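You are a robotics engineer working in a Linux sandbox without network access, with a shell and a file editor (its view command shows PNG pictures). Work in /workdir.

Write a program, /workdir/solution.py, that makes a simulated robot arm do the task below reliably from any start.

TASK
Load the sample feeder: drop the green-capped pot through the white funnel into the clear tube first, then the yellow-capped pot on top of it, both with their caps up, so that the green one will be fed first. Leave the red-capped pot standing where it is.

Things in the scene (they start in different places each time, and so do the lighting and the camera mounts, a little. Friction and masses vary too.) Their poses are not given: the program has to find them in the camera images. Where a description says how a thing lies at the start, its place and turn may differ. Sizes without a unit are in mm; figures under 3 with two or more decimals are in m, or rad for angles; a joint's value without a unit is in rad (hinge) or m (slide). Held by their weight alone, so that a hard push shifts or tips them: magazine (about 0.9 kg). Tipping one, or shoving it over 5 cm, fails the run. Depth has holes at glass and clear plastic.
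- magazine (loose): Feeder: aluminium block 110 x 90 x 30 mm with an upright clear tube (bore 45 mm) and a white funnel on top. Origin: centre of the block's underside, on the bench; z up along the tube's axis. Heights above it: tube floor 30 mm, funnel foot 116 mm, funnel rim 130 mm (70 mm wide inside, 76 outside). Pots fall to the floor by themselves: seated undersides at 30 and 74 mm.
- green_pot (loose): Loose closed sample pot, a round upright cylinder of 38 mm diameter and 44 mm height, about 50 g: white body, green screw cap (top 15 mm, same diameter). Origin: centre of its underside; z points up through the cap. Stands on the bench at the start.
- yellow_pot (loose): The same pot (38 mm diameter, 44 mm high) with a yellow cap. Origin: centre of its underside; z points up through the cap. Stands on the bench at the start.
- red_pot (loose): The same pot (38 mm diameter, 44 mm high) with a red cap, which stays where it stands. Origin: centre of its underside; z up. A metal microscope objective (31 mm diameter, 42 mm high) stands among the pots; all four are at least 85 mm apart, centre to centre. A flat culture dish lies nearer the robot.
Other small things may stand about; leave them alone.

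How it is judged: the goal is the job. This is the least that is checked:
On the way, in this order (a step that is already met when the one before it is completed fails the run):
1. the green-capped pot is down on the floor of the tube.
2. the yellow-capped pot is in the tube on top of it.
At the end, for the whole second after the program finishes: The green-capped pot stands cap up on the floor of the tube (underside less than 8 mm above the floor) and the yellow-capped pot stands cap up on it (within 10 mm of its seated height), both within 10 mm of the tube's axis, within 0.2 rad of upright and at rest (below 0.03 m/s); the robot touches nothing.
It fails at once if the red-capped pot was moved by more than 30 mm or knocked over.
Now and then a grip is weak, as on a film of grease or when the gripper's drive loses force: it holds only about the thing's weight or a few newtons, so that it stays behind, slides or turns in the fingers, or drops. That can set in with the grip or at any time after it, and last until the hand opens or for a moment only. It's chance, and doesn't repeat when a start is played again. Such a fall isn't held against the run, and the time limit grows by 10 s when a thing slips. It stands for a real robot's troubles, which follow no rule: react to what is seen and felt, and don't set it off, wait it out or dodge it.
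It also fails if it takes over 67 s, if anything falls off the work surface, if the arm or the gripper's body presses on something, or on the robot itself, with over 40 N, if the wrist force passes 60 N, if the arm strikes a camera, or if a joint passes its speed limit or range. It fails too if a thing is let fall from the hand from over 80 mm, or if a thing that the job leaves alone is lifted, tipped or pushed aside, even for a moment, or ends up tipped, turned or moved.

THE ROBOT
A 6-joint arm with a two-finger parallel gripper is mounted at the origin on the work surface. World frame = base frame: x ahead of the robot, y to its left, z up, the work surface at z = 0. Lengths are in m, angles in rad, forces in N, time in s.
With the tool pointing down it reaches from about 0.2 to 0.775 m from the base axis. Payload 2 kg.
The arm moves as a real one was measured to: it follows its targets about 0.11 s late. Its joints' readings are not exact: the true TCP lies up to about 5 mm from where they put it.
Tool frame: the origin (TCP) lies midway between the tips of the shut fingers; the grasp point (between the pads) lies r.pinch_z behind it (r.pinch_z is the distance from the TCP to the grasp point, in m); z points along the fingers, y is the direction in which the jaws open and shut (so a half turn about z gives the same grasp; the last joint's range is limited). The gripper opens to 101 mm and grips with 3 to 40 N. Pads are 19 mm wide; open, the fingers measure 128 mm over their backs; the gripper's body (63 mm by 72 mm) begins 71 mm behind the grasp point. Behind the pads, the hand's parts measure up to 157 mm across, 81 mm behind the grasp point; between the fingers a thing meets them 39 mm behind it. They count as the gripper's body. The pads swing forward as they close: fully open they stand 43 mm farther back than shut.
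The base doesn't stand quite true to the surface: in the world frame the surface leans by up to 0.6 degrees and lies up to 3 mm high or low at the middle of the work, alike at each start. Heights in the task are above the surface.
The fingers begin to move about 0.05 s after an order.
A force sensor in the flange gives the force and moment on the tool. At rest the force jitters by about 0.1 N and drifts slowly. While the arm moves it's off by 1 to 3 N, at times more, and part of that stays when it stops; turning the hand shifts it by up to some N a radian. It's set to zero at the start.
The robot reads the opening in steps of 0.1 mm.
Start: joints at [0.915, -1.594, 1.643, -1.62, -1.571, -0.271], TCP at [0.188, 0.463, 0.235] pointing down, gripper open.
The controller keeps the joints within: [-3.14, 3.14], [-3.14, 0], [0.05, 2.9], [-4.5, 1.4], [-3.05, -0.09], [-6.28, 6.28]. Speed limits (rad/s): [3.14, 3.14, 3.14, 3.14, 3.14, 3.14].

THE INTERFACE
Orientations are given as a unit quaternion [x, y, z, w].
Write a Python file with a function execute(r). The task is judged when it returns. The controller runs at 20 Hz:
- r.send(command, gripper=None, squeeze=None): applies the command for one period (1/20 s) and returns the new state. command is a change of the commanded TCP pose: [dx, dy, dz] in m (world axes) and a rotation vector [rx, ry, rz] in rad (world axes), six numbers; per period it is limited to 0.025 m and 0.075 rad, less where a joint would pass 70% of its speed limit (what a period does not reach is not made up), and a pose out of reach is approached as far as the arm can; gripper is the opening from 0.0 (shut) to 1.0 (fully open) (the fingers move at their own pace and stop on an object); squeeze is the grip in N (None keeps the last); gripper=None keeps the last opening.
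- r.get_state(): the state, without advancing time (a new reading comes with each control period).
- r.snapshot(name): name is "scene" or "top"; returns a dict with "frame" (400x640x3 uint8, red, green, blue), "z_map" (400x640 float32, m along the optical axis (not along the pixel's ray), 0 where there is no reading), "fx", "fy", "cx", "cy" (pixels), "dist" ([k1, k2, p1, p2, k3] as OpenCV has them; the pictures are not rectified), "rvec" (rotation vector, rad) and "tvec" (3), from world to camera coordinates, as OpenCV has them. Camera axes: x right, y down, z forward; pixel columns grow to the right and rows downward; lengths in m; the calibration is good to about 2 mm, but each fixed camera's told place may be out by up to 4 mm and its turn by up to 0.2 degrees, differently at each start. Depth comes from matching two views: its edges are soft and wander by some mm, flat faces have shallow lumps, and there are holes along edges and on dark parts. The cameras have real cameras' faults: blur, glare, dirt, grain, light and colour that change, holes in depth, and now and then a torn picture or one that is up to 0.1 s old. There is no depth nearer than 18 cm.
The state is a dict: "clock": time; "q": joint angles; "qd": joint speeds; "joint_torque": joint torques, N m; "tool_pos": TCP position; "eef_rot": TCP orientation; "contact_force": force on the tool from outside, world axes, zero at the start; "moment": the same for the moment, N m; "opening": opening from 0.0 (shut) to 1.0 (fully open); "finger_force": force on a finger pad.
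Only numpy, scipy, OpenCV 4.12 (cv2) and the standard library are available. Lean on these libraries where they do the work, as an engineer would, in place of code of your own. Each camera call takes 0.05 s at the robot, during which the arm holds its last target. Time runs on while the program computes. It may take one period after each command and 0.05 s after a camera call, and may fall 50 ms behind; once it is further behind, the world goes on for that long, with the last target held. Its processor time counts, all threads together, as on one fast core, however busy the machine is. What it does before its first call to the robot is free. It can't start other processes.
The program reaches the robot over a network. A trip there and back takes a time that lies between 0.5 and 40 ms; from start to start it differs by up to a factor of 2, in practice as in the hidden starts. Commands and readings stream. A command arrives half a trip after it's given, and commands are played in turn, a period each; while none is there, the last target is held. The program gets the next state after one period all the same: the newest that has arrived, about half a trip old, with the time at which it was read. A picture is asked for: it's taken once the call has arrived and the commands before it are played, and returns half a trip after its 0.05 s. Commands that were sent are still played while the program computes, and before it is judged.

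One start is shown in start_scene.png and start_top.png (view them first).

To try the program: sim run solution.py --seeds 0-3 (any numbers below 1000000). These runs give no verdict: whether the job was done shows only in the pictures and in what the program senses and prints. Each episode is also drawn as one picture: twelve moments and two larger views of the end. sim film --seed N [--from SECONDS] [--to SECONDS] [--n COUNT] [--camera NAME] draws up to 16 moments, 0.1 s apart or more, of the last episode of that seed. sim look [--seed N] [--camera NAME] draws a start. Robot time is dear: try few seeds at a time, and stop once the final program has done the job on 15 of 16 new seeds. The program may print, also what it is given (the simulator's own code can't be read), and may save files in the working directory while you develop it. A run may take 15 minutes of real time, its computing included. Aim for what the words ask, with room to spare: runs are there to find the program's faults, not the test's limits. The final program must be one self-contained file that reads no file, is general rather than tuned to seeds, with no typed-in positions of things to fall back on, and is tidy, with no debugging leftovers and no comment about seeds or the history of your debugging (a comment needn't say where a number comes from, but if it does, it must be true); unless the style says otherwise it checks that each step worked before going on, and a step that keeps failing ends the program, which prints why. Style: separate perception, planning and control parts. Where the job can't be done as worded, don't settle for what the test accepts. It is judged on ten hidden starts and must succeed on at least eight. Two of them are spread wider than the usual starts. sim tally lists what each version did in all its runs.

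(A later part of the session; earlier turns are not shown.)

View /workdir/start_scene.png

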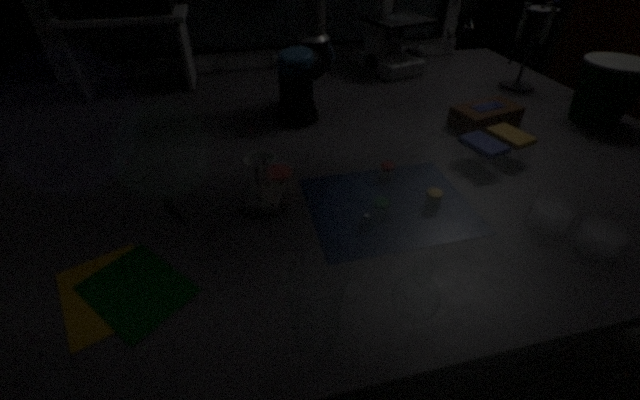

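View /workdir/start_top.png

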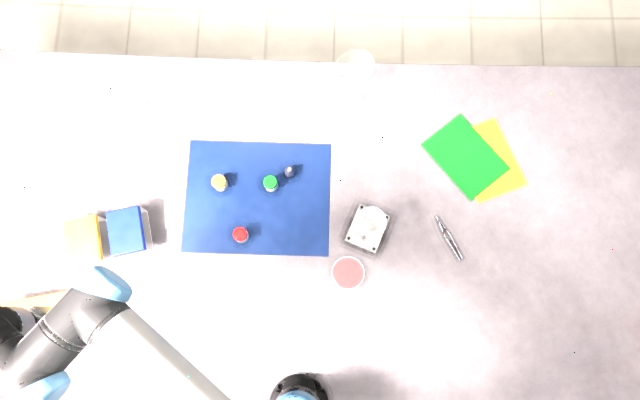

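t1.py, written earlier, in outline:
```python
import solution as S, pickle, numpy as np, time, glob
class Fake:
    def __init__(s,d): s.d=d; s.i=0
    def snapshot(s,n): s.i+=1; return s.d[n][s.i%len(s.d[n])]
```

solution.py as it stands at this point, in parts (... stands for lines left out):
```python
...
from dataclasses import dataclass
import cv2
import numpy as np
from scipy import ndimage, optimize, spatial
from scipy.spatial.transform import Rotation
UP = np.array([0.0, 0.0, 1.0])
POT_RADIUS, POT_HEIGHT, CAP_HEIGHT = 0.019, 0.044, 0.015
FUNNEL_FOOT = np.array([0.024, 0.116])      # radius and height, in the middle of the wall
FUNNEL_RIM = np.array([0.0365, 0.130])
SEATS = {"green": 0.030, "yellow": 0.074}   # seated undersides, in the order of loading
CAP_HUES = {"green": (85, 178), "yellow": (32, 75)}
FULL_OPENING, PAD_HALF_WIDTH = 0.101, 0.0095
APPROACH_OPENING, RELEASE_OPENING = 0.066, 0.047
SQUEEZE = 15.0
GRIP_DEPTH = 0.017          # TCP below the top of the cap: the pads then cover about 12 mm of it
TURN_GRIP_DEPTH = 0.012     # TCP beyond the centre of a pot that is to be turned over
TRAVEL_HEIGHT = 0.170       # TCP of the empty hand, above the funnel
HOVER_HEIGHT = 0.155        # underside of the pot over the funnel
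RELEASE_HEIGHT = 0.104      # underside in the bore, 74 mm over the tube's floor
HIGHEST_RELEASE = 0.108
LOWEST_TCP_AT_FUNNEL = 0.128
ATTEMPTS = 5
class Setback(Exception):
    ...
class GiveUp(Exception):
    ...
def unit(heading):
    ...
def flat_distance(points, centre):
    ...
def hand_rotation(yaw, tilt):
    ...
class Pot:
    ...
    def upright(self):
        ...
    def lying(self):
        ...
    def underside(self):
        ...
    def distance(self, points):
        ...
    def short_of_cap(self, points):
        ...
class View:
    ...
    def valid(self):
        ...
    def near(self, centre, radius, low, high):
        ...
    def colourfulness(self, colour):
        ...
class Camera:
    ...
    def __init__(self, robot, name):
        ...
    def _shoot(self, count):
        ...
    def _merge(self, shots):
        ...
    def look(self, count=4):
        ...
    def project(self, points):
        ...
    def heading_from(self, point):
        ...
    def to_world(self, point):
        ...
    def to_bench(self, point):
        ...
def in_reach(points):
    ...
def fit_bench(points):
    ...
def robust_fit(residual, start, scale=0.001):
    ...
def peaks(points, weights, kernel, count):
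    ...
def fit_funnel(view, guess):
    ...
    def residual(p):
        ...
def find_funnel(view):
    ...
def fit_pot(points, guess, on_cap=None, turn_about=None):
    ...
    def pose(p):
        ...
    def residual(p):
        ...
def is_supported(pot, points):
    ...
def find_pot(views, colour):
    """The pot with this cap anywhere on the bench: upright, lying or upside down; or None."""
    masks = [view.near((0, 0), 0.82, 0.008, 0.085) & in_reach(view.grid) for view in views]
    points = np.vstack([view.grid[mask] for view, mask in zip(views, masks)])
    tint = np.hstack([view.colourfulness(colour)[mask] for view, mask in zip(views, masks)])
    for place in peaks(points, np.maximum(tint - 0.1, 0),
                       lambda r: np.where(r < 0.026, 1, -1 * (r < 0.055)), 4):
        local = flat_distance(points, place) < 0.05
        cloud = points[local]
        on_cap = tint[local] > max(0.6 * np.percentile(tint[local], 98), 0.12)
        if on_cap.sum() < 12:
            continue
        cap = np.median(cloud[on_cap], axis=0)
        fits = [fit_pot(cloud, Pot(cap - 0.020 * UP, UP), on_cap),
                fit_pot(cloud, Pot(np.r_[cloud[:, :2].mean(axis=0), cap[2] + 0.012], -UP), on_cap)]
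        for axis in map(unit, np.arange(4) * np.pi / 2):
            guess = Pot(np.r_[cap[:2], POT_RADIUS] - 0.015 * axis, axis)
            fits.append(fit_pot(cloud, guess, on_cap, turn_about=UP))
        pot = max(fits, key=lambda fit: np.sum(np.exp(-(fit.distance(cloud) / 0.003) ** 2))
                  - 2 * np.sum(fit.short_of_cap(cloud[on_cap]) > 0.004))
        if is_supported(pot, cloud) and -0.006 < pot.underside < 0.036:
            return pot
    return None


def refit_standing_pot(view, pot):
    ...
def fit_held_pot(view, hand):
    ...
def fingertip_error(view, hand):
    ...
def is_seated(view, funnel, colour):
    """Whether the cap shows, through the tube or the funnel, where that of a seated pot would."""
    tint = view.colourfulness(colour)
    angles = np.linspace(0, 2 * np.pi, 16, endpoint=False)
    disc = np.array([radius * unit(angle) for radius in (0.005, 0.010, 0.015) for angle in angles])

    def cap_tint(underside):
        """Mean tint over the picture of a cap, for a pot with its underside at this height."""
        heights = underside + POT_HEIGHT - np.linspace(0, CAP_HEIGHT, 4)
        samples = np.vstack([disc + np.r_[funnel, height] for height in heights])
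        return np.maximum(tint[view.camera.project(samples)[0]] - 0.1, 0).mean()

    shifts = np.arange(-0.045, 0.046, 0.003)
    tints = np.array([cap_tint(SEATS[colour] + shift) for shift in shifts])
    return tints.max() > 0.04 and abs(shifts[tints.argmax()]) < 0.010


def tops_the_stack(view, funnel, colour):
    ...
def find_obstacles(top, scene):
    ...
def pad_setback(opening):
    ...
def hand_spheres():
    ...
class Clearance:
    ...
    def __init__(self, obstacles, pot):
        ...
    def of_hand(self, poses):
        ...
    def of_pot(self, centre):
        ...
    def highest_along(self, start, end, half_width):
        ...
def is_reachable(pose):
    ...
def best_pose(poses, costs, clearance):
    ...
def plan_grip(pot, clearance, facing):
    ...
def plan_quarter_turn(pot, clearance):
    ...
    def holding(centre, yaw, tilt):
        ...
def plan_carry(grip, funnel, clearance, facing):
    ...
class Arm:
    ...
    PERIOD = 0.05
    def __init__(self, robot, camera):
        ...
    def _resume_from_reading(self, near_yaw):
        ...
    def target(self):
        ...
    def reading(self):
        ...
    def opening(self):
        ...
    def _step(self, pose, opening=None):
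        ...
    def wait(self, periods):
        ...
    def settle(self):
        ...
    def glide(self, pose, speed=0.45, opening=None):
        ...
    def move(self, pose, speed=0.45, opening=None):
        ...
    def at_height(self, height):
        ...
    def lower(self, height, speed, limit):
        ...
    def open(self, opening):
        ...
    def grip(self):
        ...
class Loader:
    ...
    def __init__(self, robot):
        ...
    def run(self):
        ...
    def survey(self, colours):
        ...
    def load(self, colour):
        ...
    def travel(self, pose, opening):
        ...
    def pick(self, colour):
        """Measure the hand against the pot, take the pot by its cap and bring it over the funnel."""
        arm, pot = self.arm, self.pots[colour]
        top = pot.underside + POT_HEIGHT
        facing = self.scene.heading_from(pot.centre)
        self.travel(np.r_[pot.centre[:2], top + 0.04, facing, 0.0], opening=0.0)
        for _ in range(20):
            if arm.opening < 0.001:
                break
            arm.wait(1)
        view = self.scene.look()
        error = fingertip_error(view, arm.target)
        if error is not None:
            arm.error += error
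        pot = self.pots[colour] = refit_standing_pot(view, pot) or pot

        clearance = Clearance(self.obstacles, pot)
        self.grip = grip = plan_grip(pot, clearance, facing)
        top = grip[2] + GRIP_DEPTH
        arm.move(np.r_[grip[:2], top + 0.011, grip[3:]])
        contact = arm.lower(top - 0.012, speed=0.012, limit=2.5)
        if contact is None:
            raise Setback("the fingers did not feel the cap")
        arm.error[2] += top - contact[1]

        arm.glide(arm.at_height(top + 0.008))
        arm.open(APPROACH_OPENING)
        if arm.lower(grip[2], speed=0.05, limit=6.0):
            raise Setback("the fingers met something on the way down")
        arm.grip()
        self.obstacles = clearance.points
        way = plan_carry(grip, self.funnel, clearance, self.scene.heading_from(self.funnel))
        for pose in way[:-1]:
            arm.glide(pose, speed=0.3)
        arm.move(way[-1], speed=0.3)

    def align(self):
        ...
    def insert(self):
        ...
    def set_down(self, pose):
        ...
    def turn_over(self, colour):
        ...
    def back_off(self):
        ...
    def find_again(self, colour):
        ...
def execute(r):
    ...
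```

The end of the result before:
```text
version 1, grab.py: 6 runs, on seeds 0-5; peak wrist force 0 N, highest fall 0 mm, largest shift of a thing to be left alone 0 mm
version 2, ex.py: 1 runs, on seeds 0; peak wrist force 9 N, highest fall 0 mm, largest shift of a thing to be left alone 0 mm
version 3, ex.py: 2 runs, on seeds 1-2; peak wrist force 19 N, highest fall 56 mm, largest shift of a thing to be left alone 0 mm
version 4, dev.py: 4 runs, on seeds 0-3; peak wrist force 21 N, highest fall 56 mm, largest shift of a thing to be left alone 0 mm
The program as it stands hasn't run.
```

```bash
cd /workdir; sed -i 's/top + 0.011, grip/top + 0.013, grip/; s/arm.lower(top - 0.012,/arm.lower(top - 0.016,/' solution.py
cat > f_lie.py <<'E'

def fault(r):
    load=Loader.load
    def l(s,c):
        if c=='green':
            s.pots[c].axis=-UP; s.turn_over(c); s.pots[c]=Pot(s.pots[c].centre,unit(0)); s.find_again(c); print('FAULT set',r.get_state()['clock'])
        load(s,c)
    Loader.load=l
E
cat > f_inv.py <<'E'

def fault(r):
    load=Loader.load
    def l(s,c):
        if c=='green':
            s.pots[c].axis=-UP; s.turn_over(c); s.find_again(c); s.pots[c].axis=-s.pots[c].axis; s.turn_over(c);  s.pots[c].axis=-UP; s.find_again(c); print('FAULT set',r.get_state()['clock'])
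        load(s,c)
    Loader.load=l
E
cat solution.py harness.py f_lie.py > dev.py; sim run dev.py --seeds 4-5;cat solution.py harness.py f_inv.py > dev.py; sim run dev.py --seeds 6
```

```text
seed 4: ran (63.02 s, 1.02 s of it while the program computed)
  peaks (forces smoothed over 0.04 s; joint_speed as a share of its limit): {'wrist_N': 15.75, 'joint_speed': 0.53}
  printed:
       1.4 find_pot ('green', array([645.8, 207.2,  22. ]), array([  0.,   0., 100.]))
       1.6 find_pot ('yellow', array([479.1, 230.8,  21.8]), array([  0.,   0., 100.]))
    the green pot is upside down: turning it
       1.6 plan_quarter_turn [(array([645.8, 198.7,  13.5]), array([-90., -45.])), (array([641.5, 214.5,  10.5]), array([-60.,  45.]))]
       12.1 contact [-0.  -3.2 11.7] 2.4 above goal
       17.6 find_pot ('green', array([642.9, 211. ,  17.8]), array([ 52.3, -85.2,   0. ]))
       17.7 find_pot ('yellow', array([479.2, 230.8,  21.5]), array([  0.,   0., 100.]))
       18.3 find_pot ('green', array([642.9, 210.9,  17.5]), array([ 50.9, -86.1,   0. ]))
       18.4 find_pot ('yellow', array([479.3, 230.9,  22.1]), array([  0.,   0., 100.]))
    FAULT set 18.4083
    the green pot is on its side: turning it
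       18.4 plan_quarter_turn [(array([638.6, 218.2,   9. ]), array([-59.4,  45. ])), (array([647.2, 203.6,  13.5]), array([-59.4, -45. ]))]
       28.2 contact [-1.5 -0.7  6.2] 1.0 above goal
       30.4 refit_standing_pot [-0.  -1.8  0.5]
       31.5 fingertip_error [-0.4 -0.7]
       31.5 refit_standing_pot [ 0.1  0.5 -0. ]
       31.5 plan_grip (0, array([58.7]))
       33.9 contact [-1.2  0.   6.7] 9.5 above goal
       39.8 fit_held_pot ('in hand', array([ 0.3, -0. , -6.3]), 'off funnel', array([-0.7, -0. ]), array([  0.,   0., 100.]))
       43.3 is_seated False
    green pot: it is not seen on its seat
       43.6 refit_standing_pot None
       47.1 find_pot None
       47.1 find_pot ('yellow', array([479.4, 230.6,  21.6]), array([  0.,   0., 100.]))
       47.1 tops_the_stack True
    the green pot is seated (46.4 s)
       50.3 fingertip_error [ 0.3 -0.8]
       50.3 refit_standing_pot [-1.2 -0.6  0.4]
       50.3 plan_grip (0, array([inf]))
       52.2 contact [-3.   0.2 11.2] 16.6 above goal
       58.2 fit_held_pot ('in hand', array([ 0.4,  0.7, -5.7]), 'off funnel', array([-0.4,  0.8]), array([  0.,   0., 100.]))
       61.7 is_seated True
    the yellow pot is seated (61.4 s)
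    done: both pots are in the feeder
    end 61.7
    tag 76737
seed 5: ran (57.63 s, 0.9 s of it while the program computed)
  peaks (forces smoothed over 0.04 s; joint_speed as a share of its limit): {'wrist_N': 26.16, 'joint_speed': 0.52}
  printed:
       1.7 find_pot ('green', array([601.4, 224.7,  20.8]), array([  0.,   0., 100.]))
       1.8 find_pot ('yellow', array([519.6, 160.6,  21.9]), array([  0.,   0., 100.]))
    the green pot is upside down: turning it
       1.8 plan_quarter_turn [(array([601.4, 216.2,  12.4]), array([-90., -45.])), (array([597.2, 232.1,  10.5]), array([-60.,  45.]))]
       12.3 contact [-2.8 -4.  18.1] 3.1 above goal
       18.0 find_pot ('green', array([604.9, 225.3,  16.7]), array([ 52. , -85.4,   0. ]))
       18.1 find_pot ('yellow', array([519.2, 160.5,  21.5]), array([  0.,   0., 100.]))
       18.8 find_pot ('green', array([605.5, 225.8,  16.6]), array([ 53.3, -84.6,   0. ]))
       19.0 find_pot ('yellow', array([519.8, 160.9,  21.9]), array([  0.,   0., 100.]))
    FAULT set 18.9667
    the green pot is on its side: turning it
       19.0 plan_quarter_turn [(array([601. , 233. ,   8.1]), array([-57.8,  45. ])), (array([610. , 218.7,  13.5]), array([-57.8, -45. ]))]
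       28.5 contact [-1.8  0.4  9.7] 7.1 above goal
       30.8 refit_standing_pot [ 2.3 -0.6 -0.3]
       31.9 fingertip_error [ 3.4 -3. ]
       31.9 refit_standing_pot [ 0.3 -0.5  0.3]
       31.9 plan_grip (0, array([47.3]))
       34.3 contact [-2.  0.  8.] 11.5 above goal
       40.0 fit_held_pot ('in hand', array([ 0.1, -0.1, -5.6]), 'off funnel', array([-0.4,  0.1]), array([  0.,   0., 100.]))
       43.5 is_seated True
    the green pot is seated (43.1 s)
       45.5 fingertip_error [0.3 1. ]
       45.5 refit_standing_pot [-1.3 -0.6 -0.8]
       45.5 plan_grip (0, array([66.6]))
       47.4 contact [-2.6  1.1 10. ] 16.9 above goal
       52.7 fit_held_pot ('in hand', array([-1.2, -0.3, -4.4]), 'off funnel', array([-1.1, -0.3]), array([  0.,   0., 100.]))
       56.3 is_seated True
    the yellow pot is seated (56.0 s)
    done: both pots are in the feeder
    end 56.3
    tag 4665
seed 4 drawn, picture: /workdir/pics/film_15_4.png
seed 5 drawn, picture: /workdir/pics/film_15_5.png
2 run
seed 6: ran (7.35 s, 0.18 s of it while the program computed)
  peaks (forces smoothed over 0.04 s; joint_speed as a share of its limit): {'wrist_N': 3.03, 'joint_speed': 0.29}
  printed:
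       1.3 find_pot ('green', array([538.2,  96. ,  21. ]), array([  0.,   0., 100.]))
       1.4 find_pot ('yellow', array([478. ,  52.4,  21.5]), array([  0.,   0., 100.]))
    the green pot is upside down: turning it
       1.4 plan_quarter_turn [(array([530.8,  91.8,  12.5]), array([30., 45.])), (array([645.5, 100.2,  10.5]), array([ 30., -45.]))]
    stopped: the pot slipped out of the fingers
    end 6.0
    tag 68425
seed 6 drawn, picture: /workdir/pics/film_16_6.png
1 run
```

```bash
cd /workdir; sim film --seed 6 --from 4.5 --to 6.5 --n 12; cat > t3.py <<'E'
from t1 import *; import cv2
src=open('solution.py').read().replace("    return tints.max() > 0.04","    print(colour,round(tints.max(),3),round(shifts[tints.argmax()]*1e3),(tints[::2]*100).round(),end=' ')\n    return tints.max() > 0.04")
exec(src,S.__dict__)
class Rep:
    def __init__(s,fs): s.fs=fs; s.load(0)
    def load(s,i): s.n,s.st,s.sh=ld(s.fs[i]); s.i=0
    def snapshot(s,n): s.i+=1; return s.sh[s.i%4]
ims=[]
for tag in sorted({f.split('_')[0] for f in glob.glob('data/r*')}):
    fs=sorted(glob.glob(tag+'_*')); R=Rep(fs); top=S.Camera(R,'top'); R.load(1); sc=S.Camera(R,'scene'); F=S.find_funnel(sc.look()); k=0
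    for i in range(4,len(fs)):
        R.load(i)
        if R.n=='scene' and S.flat_distance(R.st['tool_pos'],F)<.02 and R.st['finger_force']<.1 and k<2:
            v=sc.look(); print(tag,end=' '); print(S.is_seated(v,F,['green','yellow'][k])); k+=1
            (r,c),_=sc.project(np.r_[F,.085][None]); f=v.rgb[r[0]-35:r[0]+35,c[0]-25:c[0]+25,::-1]; t=v.colourfulness(['green','yellow'][k-1])[r[0]-35:r[0]+35,c[0]-25:c[0]+25]
            ims.append(cv2.resize(np.vstack([np.clip(f*200/np.percentile(f,90),0,255),np.dstack([t*400]*3).clip(0,255)]).astype('u1'),None,fx=3,fy=3))
ims+=[ims[0]*0]*(-len(ims)%12)
cv2.imwrite('a.png',np.vstack([np.hstack(ims[i:i+12]) for i in range(0,len(ims),12)]))
E
python3 t3.py
```

View /workdir/a.png

```text
picture: /workdir/pics/part_0_6.png
data/r22026 green 0.126 3 [ 0.  0.  1.  2.  4.  7. 10. 12. 13. 11.  8.  5.  2.  0.  0.  0.] True
data/r22026 yellow 0.269 3 [ 0.  0.  1.  3.  8. 14. 21. 25. 27. 23. 17.  9.  3.  1.  0.  0.] True
data/r39466 green 0.17 3 [ 0.  0.  0.  1.  3.  7. 12. 16. 17. 15. 10.  5.  2.  0.  0.  0.] True
data/r39466 yellow 0.405 6 [ 0.  0.  1.  2.  6. 13. 22. 32. 39. 40. 32. 20.  9.  3.  1.  0.] True
data/r43737 green 0.226 3 [ 0.  0.  1.  2.  6. 11. 17. 21. 23. 21. 17. 11.  5.  2.  0.  0.] True
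data/r43737 yellow 0.42 6 [ 0.  1.  2.  6. 11. 19. 27. 36. 42. 41. 34. 22. 11.  4.  1.  0.] True
data/r4665 green 0.258 6 [ 0.  0.  0.  1.  4.  9. 16. 22. 26. 24. 19. 12.  6.  2.  0.  0.] True
data/r4665 yellow 0.5 6 [ 0.  1.  2.  5. 12. 21. 33. 43. 49. 48. 40. 28. 16.  9.  5.  3.] True
data/r76737 green 0.022 -6 [0. 0. 0. 0. 1. 2. 2. 2. 2. 1. 0. 0. 0. 0. 0. 0.] False
data/r76737 yellow 0.002 -45 [0. 0. 0. 0. 0. 0. 0. 0. 0. 0. 0. 0. 0. 0. 0. 0.] False
data/r9005 green 0.245 3 [ 0.  0.  1.  4.  9. 15. 20. 23. 25. 23. 18. 12.  6.  2.  1.  0.] True
data/r9005 yellow 0.479 3 [ 1.  2.  5. 10. 18. 27. 37. 44. 48. 45. 36. 22. 11.  4.  1.  0.] True
```

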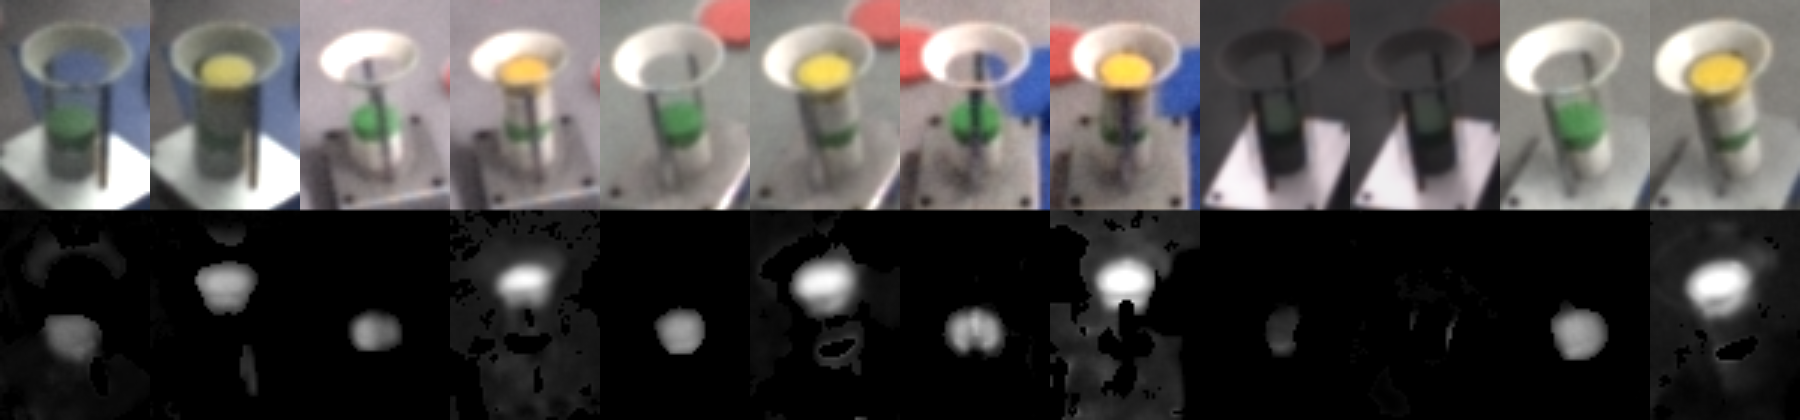

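View /workdir/pics/part_0_6.png

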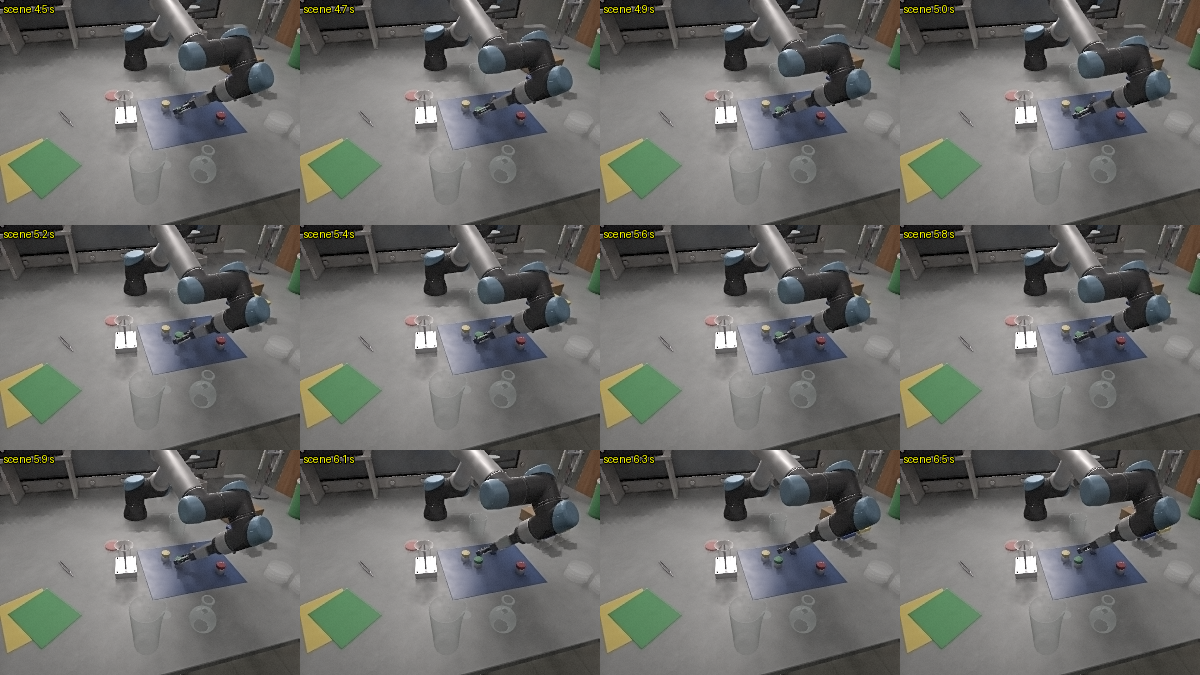

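```bash
cd /workdir; rm data/r*; python3 - <<'E'
s=open('solution.py').read()
s=s.replace("abs(shifts[tints.argmax()]) < 0.010","abs(shifts[tints.argmax()]) < 0.013")
s=s.replace("""-0.006 < pot.underside < 0.036:
            return pot
""","""-0.007 < pot.underside < 0.036:
            return Pot(pot.centre - min(pot.underside, 0) * UP, pot.axis)
""")
open('solution.py','w').write(s)
E
cat > f_drop.py <<'E'

def fault(r):
    step=Arm._step; st={'n':0,'done':False}
    def s(a,pose,opening=None):
        if a.holding and not st['done']:
            if np.linalg.norm(pose[:2]-a.target[:2])>0.008 and pose[2]<.106 or (pose[2]-a.target[2]>.003 and .09<pose[2]<.106 and st['n']>12):
                st['done']=True; print('FAULT drop',pose*1e3,r.get_state()['clock']); st['k']=0
            st['n']+=1
        if st['done'] and st['k']<5:
            opening=.05 if st['k']<2 else 0.; st['k']+=1
        step(a,pose,opening)
    Arm._step=s
    al=Loader.align; cnt=[0]
    def align(l):
        h=al(l); cnt[0]+=1; d=0.007*unit(l.funnel[0]*1000+cnt[0]*2); print('FAULT shift',d*1e3); l.arm.move(l.arm.target+np.r_[d,0,0]); return h
    Loader.align=align
E
cat solution.py harness.py f_drop.py > dev.py; sim run dev.py --seeds 7-9;cat solution.py harness.py f_inv.py > dev.py; sim run dev.py --seeds 10
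```

```text
seed 7: ran (62.69 s, 0.34 s of it while the program computed)
  peaks (forces smoothed over 0.04 s; joint_speed as a share of its limit): {'wrist_N': 30.58, 'joint_speed': 0.34}
  printed:
       1.5 find_pot ('green', array([497.4, -16.7,  22. ]), array([  0.,   0., 100.]))
       1.6 find_pot ('yellow', array([379.6, 196.1,  22. ]), array([  0.,   0., 100.]))
       4.7 fingertip_error [-0.5  1.1]
       4.7 refit_standing_pot [-0.5 -0.3 -0.3]
       4.7 plan_grip (0, array([inf]))
       6.9 contact [-2.1  0.8 15.7] 13.6 above goal
    FAULT drop [ 516.   -31.    57.  -272.7    0. ] 9.575
    green pot: the pot slipped out of the fingers
       11.1 refit_standing_pot [12.1 -7.9 -0.3]
       12.7 fingertip_error [-0.4 -1.1]
       12.7 refit_standing_pot [ 0.2 -0.1 -0.1]
       12.7 plan_grip (0, array([inf]))
       14.6 contact [-3.2  0.9 11.8] 16.4 above goal
       19.5 fit_held_pot ('in hand', array([ 0.4, -0.5, -3.8]), 'off funnel', array([-0.3, -0.5]), array([  0.,   0., 100.]))
    FAULT shift [ 0.1 -7.   0. ]
       21.5 contact [-2.8  2.2 14.2] 12.2 above goal
    the pot touched the funnel: giving way
       22.1 contact [-2.5  2.7 12.3] 12.1 above goal
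    the pot touched the funnel: giving way
       22.8 contact [0.6 1.1 7.1] 11.9 above goal
    the pot touched the funnel: giving way
       25.4 is_seated True
    the green pot is seated (25.0 s)
       28.0 fingertip_error [-0.3  4. ]
       28.0 refit_standing_pot [-1.1 -0.1 -0.4]
       28.0 plan_grip (0, array([inf]))
       30.0 contact [-3.9 -1.1 14.1] 15.7 above goal
       36.0 fit_held_pot ('in hand', array([-1.1, -4.2, -4.3]), 'off funnel', array([-1.1, -3.9]), array([  0.,   0., 100.]))
       36.6 fit_held_pot ('in hand', array([-1.1, -4.5, -4.3]), 'off funnel', array([-0.2, -0.2]), array([  0.,   0., 100.]))
    FAULT shift [5.4 4.5 0. ]
       38.5 contact [-3.5 -0.2 14.1] 12.1 above goal
    the pot touched the funnel: giving way
       39.2 contact [-4.2  0.7 13.6] 12.1 above goal
    the pot touched the funnel: giving way
       39.8 contact [-2.9 -0.8 11.9] 12.0 above goal
    the pot touched the funnel: giving way
       40.5 contact [-1.1 -1.   6.1] 11.8 above goal
    the pot touched the funnel: giving way
    yellow pot: the pot does not go into the bore
       45.4 contact [-4.   1.3 18.4] 5.8 above goal
       47.0 refit_standing_pot [ 0.5 -1.2  0.4]
       48.1 fingertip_error [0.3 0.3]
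       48.1 refit_standing_pot [-0.   0.2  0.1]
       48.1 plan_grip (0, array([inf]))
       50.1 contact [-1.3 -1.5  3.9] 15.6 above goal
       56.1 fit_held_pot ('in hand', array([-1.5, -4.5, -4.7]), 'off funnel', array([-1.9, -4.9]), array([  0.,   0., 100.]))
       56.8 fit_held_pot ('in hand', array([-1.6, -4.6, -4.8]), 'off funnel', array([-0.1, -0. ]), array([  0.,   0., 100.]))
    FAULT shift [-7.   0.7  0. ]
       58.7 contact [ 1.6 -1.8  4.1] 12.0 above goal
    the pot touched the funnel: giving way
       61.3 is_seated True
    the yellow pot is seated (61.0 s)
    done: both pots are in the feeder
    end 61.3
    tag 79546
seed 8: stopped at 67.00 s: out of time (67.0 s, 0.72 s of it while the program computed)
  peaks (forces smoothed over 0.04 s; joint_speed as a share of its limit): {'wrist_N': 23.96, 'joint_speed': 0.52}
  printed:
       1.4 find_pot ('green', array([554.5, 149.4,  22. ]), array([  0.,   0., 100.]))
       1.4 find_pot ('yellow', array([487.3,  90.2,  22.4]), array([  0.,   0., 100.]))
       4.6 fingertip_error [ 5.3 -1.1]
       4.6 refit_standing_pot [-0.4 -0.3 -1.4]
       4.6 plan_grip (0, array([29.1]))
       6.4 contact [-3.2  0.8 12.6] 18.2 above goal
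    FAULT drop [ 550.8  124.7  103.2 -485.1    0. ] 9.175
    green pot: the pot slipped out of the fingers
       10.5 refit_standing_pot None
       13.4 find_pot ('green', array([529.8, 172.2,  19. ]), array([-40.7,  91.3,   0. ]))
       13.5 find_pot ('yellow', array([487.2,  90.3,  22.2]), array([  0.,   0., 100.]))
       14.1 find_pot ('green', array([530. , 172.5,  19. ]), array([-41.1,  91.2,   0. ]))
       14.2 find_pot ('yellow', array([487.6,  90.1,  22.2]), array([  0.,   0., 100.]))
    the green pot is on its side: turning it
       14.2 plan_quarter_turn [(array([532.5, 167. ,   8.6]), array([-65.8, -30. ])), (array([525.8, 282. ,  16. ]), array([-65.8,  60. ]))]
       23.7 contact [-2.6 -3.6 15.4] 8.7 above goal
       26.2 refit_standing_pot [-1.   1.9 -0.8]
       27.5 fingertip_error [0.7 0.9]
       27.5 refit_standing_pot [-0.  -0.1 -0.1]
       27.5 plan_grip (0, array([53.7]))
       29.5 contact [-2.9 -1.2 11.3] 15.8 above goal
       35.3 fit_held_pot ('in hand', array([-1.8,  0.5, -3.3]), 'off funnel', array([-2.2,  0.9]), array([  0.,   0., 100.]))
    FAULT shift [5.9 3.7 0. ]
       37.2 contact [-3.6  0.5 15.9] 11.8 above goal
    the pot touched the funnel: giving way
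       37.9 contact [-3.6  0.8 13.7] 11.5 above goal
    the pot touched the funnel: giving way
       38.5 contact [-4.6 -0.1 13.4] 11.1 above goal
    the pot touched the funnel: giving way
       41.0 is_seated True
    the green pot is seated (40.7 s)
       42.9 fingertip_error [-1.5  0.2]
       42.9 refit_standing_pot [-1.  -0.5  1. ]
       42.9 plan_grip (0, array([52.3]))
       45.0 contact [-4.2 -0.4 14.8] 13.8 above goal
       49.8 fit_held_pot ('in hand', array([-1.5,  1. , -5.7]), 'off funnel', array([-3.4,  1.2]), array([  0.,   0., 100.]))
       50.5 fit_held_pot ('in hand', array([-2. ,  0.3, -5.4]), 'off funnel', array([-0.5, -0.8]), array([  0.,   0., 100.]))
    FAULT shift [-1.6 -6.8  0. ]
       52.4 contact [-2.8  2.4 15.7] 11.7 above goal
    the pot touched the funnel: giving way
       53.0 contact [-2.2  3.2 17.9] 11.4 above goal
    the pot touched the funnel: giving way
       53.7 contact [-1.8  2.5 14.3] 11.0 above goal
    the pot touched the funnel: giving way
       54.4 contact [ 2.1  3.1 12.2] 10.7 above goal
    the pot touched the funnel: giving way
    yellow pot: the pot does not go into the bore
       58.1 contact [-3.6 -0.6 19. ] 5.7 above goal
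       59.6 refit_standing_pot [-0.3  0.1 -0.2]
       60.7 fingertip_error [-0.2 -0.6]
       60.7 refit_standing_pot [ 0.1 -0.1  0.1]
       60.7 plan_grip (0, array([52.2]))
       62.6 contact [-2.4  0.  11.8] 16.1 above goal
seed 9: stopped at 67.00 s: out of time (67.0 s, 0.23 s of it while the program computed)
  peaks (forces smoothed over 0.04 s; joint_speed as a share of its limit): {'wrist_N': 26.69, 'joint_speed': 0.49}
  printed:
       1.5 find_pot ('green', array([662.9, 180.2,  22. ]), array([  0.,   0., 100.]))
       1.5 find_pot ('yellow', array([349. , 296.6,  22. ]), array([  0.,   0., 100.]))
       4.8 fingertip_error [-0.7  0.8]
       4.8 refit_standing_pot [0.1 0.4 0.1]
       4.8 plan_grip (0, array([47.4]))
       7.2 contact [-3.5 -0.2 10.5] 11.8 above goal
    FAULT drop [ 654.4  150.9   92.9 -614.9    0. ] 10.0417
    green pot: the pot slipped out of the fingers
       11.5 refit_standing_pot [-11.  -28.3   0.2]
       13.2 fingertip_error [ 0.  -1.2]
       13.2 refit_standing_pot [ 0.  -0.1 -0.2]
       13.2 plan_grip (0, array([29.7]))
       15.1 contact [-2.4  1.5  9.6] 16.2 above goal
       21.6 fit_held_pot ('in hand', array([-0.2,  0.1, -7.7]), 'off funnel', array([-0.5, -0.2]), array([  0.,   0., 100.]))
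    FAULT shift [-6.5  2.7  0. ]
       23.6 contact [1.4 0.4 9.1] 10.9 above goal
    the pot touched the funnel: giving way
       24.3 contact [1.7 0.6 6. ] 10.8 above goal
    the pot touched the funnel: giving way
       24.9 contact [-1.3  0.8  6.1] 10.6 above goal
    the pot touched the funnel: giving way
       25.6 contact [-0.  -0.1 13.5] 10.8 above goal
    the pot touched the funnel: giving way
    green pot: the pot does not go into the bore
       30.5 contact [-2.5  0.4 11.8] 5.9 above goal
       32.1 refit_standing_pot [1.4 1.8 0.2]
       33.3 fingertip_error [0.3 0.9]
       33.3 refit_standing_pot [-0.   0.  -0.1]
       33.3 plan_grip (0, array([31.]))
       35.3 contact [-2.8 -0.   9.5] 15.9 above goal
       41.7 fit_held_pot ('in hand', array([-0.5, -0.8, -7.2]), 'off funnel', array([-0.4, -1. ]), array([  0.,   0., 100.]))
    FAULT shift [-0.7 -7.   0. ]
       43.7 contact [-3.3  3.8 16.3] 11.1 above goal
    the pot touched the funnel: giving way
       44.3 contact [-1.5  2.7  9.1] 10.9 above goal
    the pot touched the funnel: giving way
       45.0 contact [0.4 0.3 4.3] 10.7 above goal
    the pot touched the funnel: giving way
       47.5 is_seated True
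    the green pot is seated (47.2 s)
       50.7 fingertip_error [-0.9  1. ]
       50.7 refit_standing_pot [-0.7  0.  -0.8]
       50.7 plan_grip (0, array([58.8]))
       52.6 contact [-3.9 -2.1 17.8] 17.7 above goal
       59.7 fit_held_pot ('in hand', array([-0.2, -1.6, -5.9]), 'off funnel', array([-0.3, -1.6]), array([  0.,   0., 100.]))
    FAULT shift [6.2 3.3 0. ]
       61.6 contact [-0.6  0.   4.3] 14.6 above goal
    the pot touched the funnel: giving way
       62.4 contact [-3.3  0.6 12.4] 10.8 above goal
    the pot touched the funnel: giving way
       63.0 contact [-4.6  0.6 13.2] 10.8 above goal
    the pot touched the funnel: giving way
       63.7 contact [-3.  -0.2 12.4] 10.7 above goal
    the pot touched the funnel: giving way
    yellow pot: the pot does not go into the bore
seed 7 drawn, picture: /workdir/pics/film_19_7.png
seed 8 drawn, picture: /workdir/pics/film_19_8.png
seed 9 drawn, picture: /workdir/pics/film_19_9.png
3 run
seed 10: stopped at 67.00 s: out of time (67.0 s, 1.45 s of it while the program computed)
  peaks (forces smoothed over 0.04 s; joint_speed as a share of its limit): {'wrist_N': 23.68, 'joint_speed': 0.54}
  printed:
       1.4 find_pot ('green', array([530.9, 172.4,  22. ]), array([  0.,   0., 100.]))
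       1.5 find_pot ('yellow', array([548.4,  78.4,  22. ]), array([  0.,   0., 100.]))
    the green pot is upside down: turning it
       1.5 plan_quarter_turn [(array([530.9, 163.9,  13.5]), array([-90., -45.])), (array([566.3, 216.2,  10.5]), array([-90.,  45.]))]
       11.5 contact [-2.9 -2.1 16.7] 9.1 above goal
       17.7 find_pot ('green', array([566.2, 211.7,  19. ]), array([  -2.1, -100. ,    0. ]))
       17.8 find_pot ('yellow', array([549. ,  78.7,  22. ]), array([  0.,   0., 100.]))
       18.5 find_pot ('green', array([566.6, 211.5,  19. ]), array([  -1.9, -100. ,    0. ]))
       18.6 find_pot ('yellow', array([548.8,  78.4,  22. ]), array([  0.,   0., 100.]))
    the green pot is on its side: turning it
       18.6 plan_quarter_turn [(array([566.4, 203. ,  10.5]), array([88.9, 45. ])), (array([566.8, 220. ,  13.5]), array([ 88.9, -45. ]))]
       26.4 contact [-1.7 -1.6 13.1] 9.8 above goal
       30.9 find_pot ('green', array([569.3, 215.6,  22. ]), array([  -0.,   -0., -100.]))
       31.1 find_pot ('yellow', array([548.6,  78.4,  22. ]), array([  0.,   0., 100.]))
    FAULT set 31.0917
    the green pot is upside down: turning it
       31.1 plan_quarter_turn [(array([569.3, 224.1,  13.5]), array([-90.,  45.])), (array([569.3, 207.1,  10.5]), array([-90., -45.]))]
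       41.1 contact [-2.4  0.5 13.3] 1.8 above goal
       47.4 find_pot ('green', array([572.1, 217.5,  19. ]), array([  -0.3, -100. ,    0. ]))
       47.5 find_pot ('yellow', array([548.6,  78.4,  22. ]), array([  0.,   0., 100.]))
       48.3 find_pot ('green', array([571.5, 217.5,  19. ]), array([  -1., -100.,    0.]))
       48.4 find_pot ('yellow', array([548.7,  78.1,  22. ]), array([  0.,   0., 100.]))
    the green pot is on its side: turning it
       48.4 plan_quarter_turn [(array([571.6, 226. ,  10.5]), array([ 89.5, -45. ])), (array([571.5, 209. ,  13.5]), array([89.5, 45. ]))]
       56.5 contact [-1.8  1.5 10.6] 2.8 above goal
       58.7 refit_standing_pot [2.3 2.1 0.2]
       61.8 fingertip_error [3.7 2.2]
       61.8 refit_standing_pot [-0.3  0.2  0. ]
       61.8 plan_grip (0, array([85.]))
       64.0 contact [-2.5 -1.5 11.8] 13.5 above goal
seed 10 drawn, picture: /workdir/pics/film_20_10.png
1 run
```

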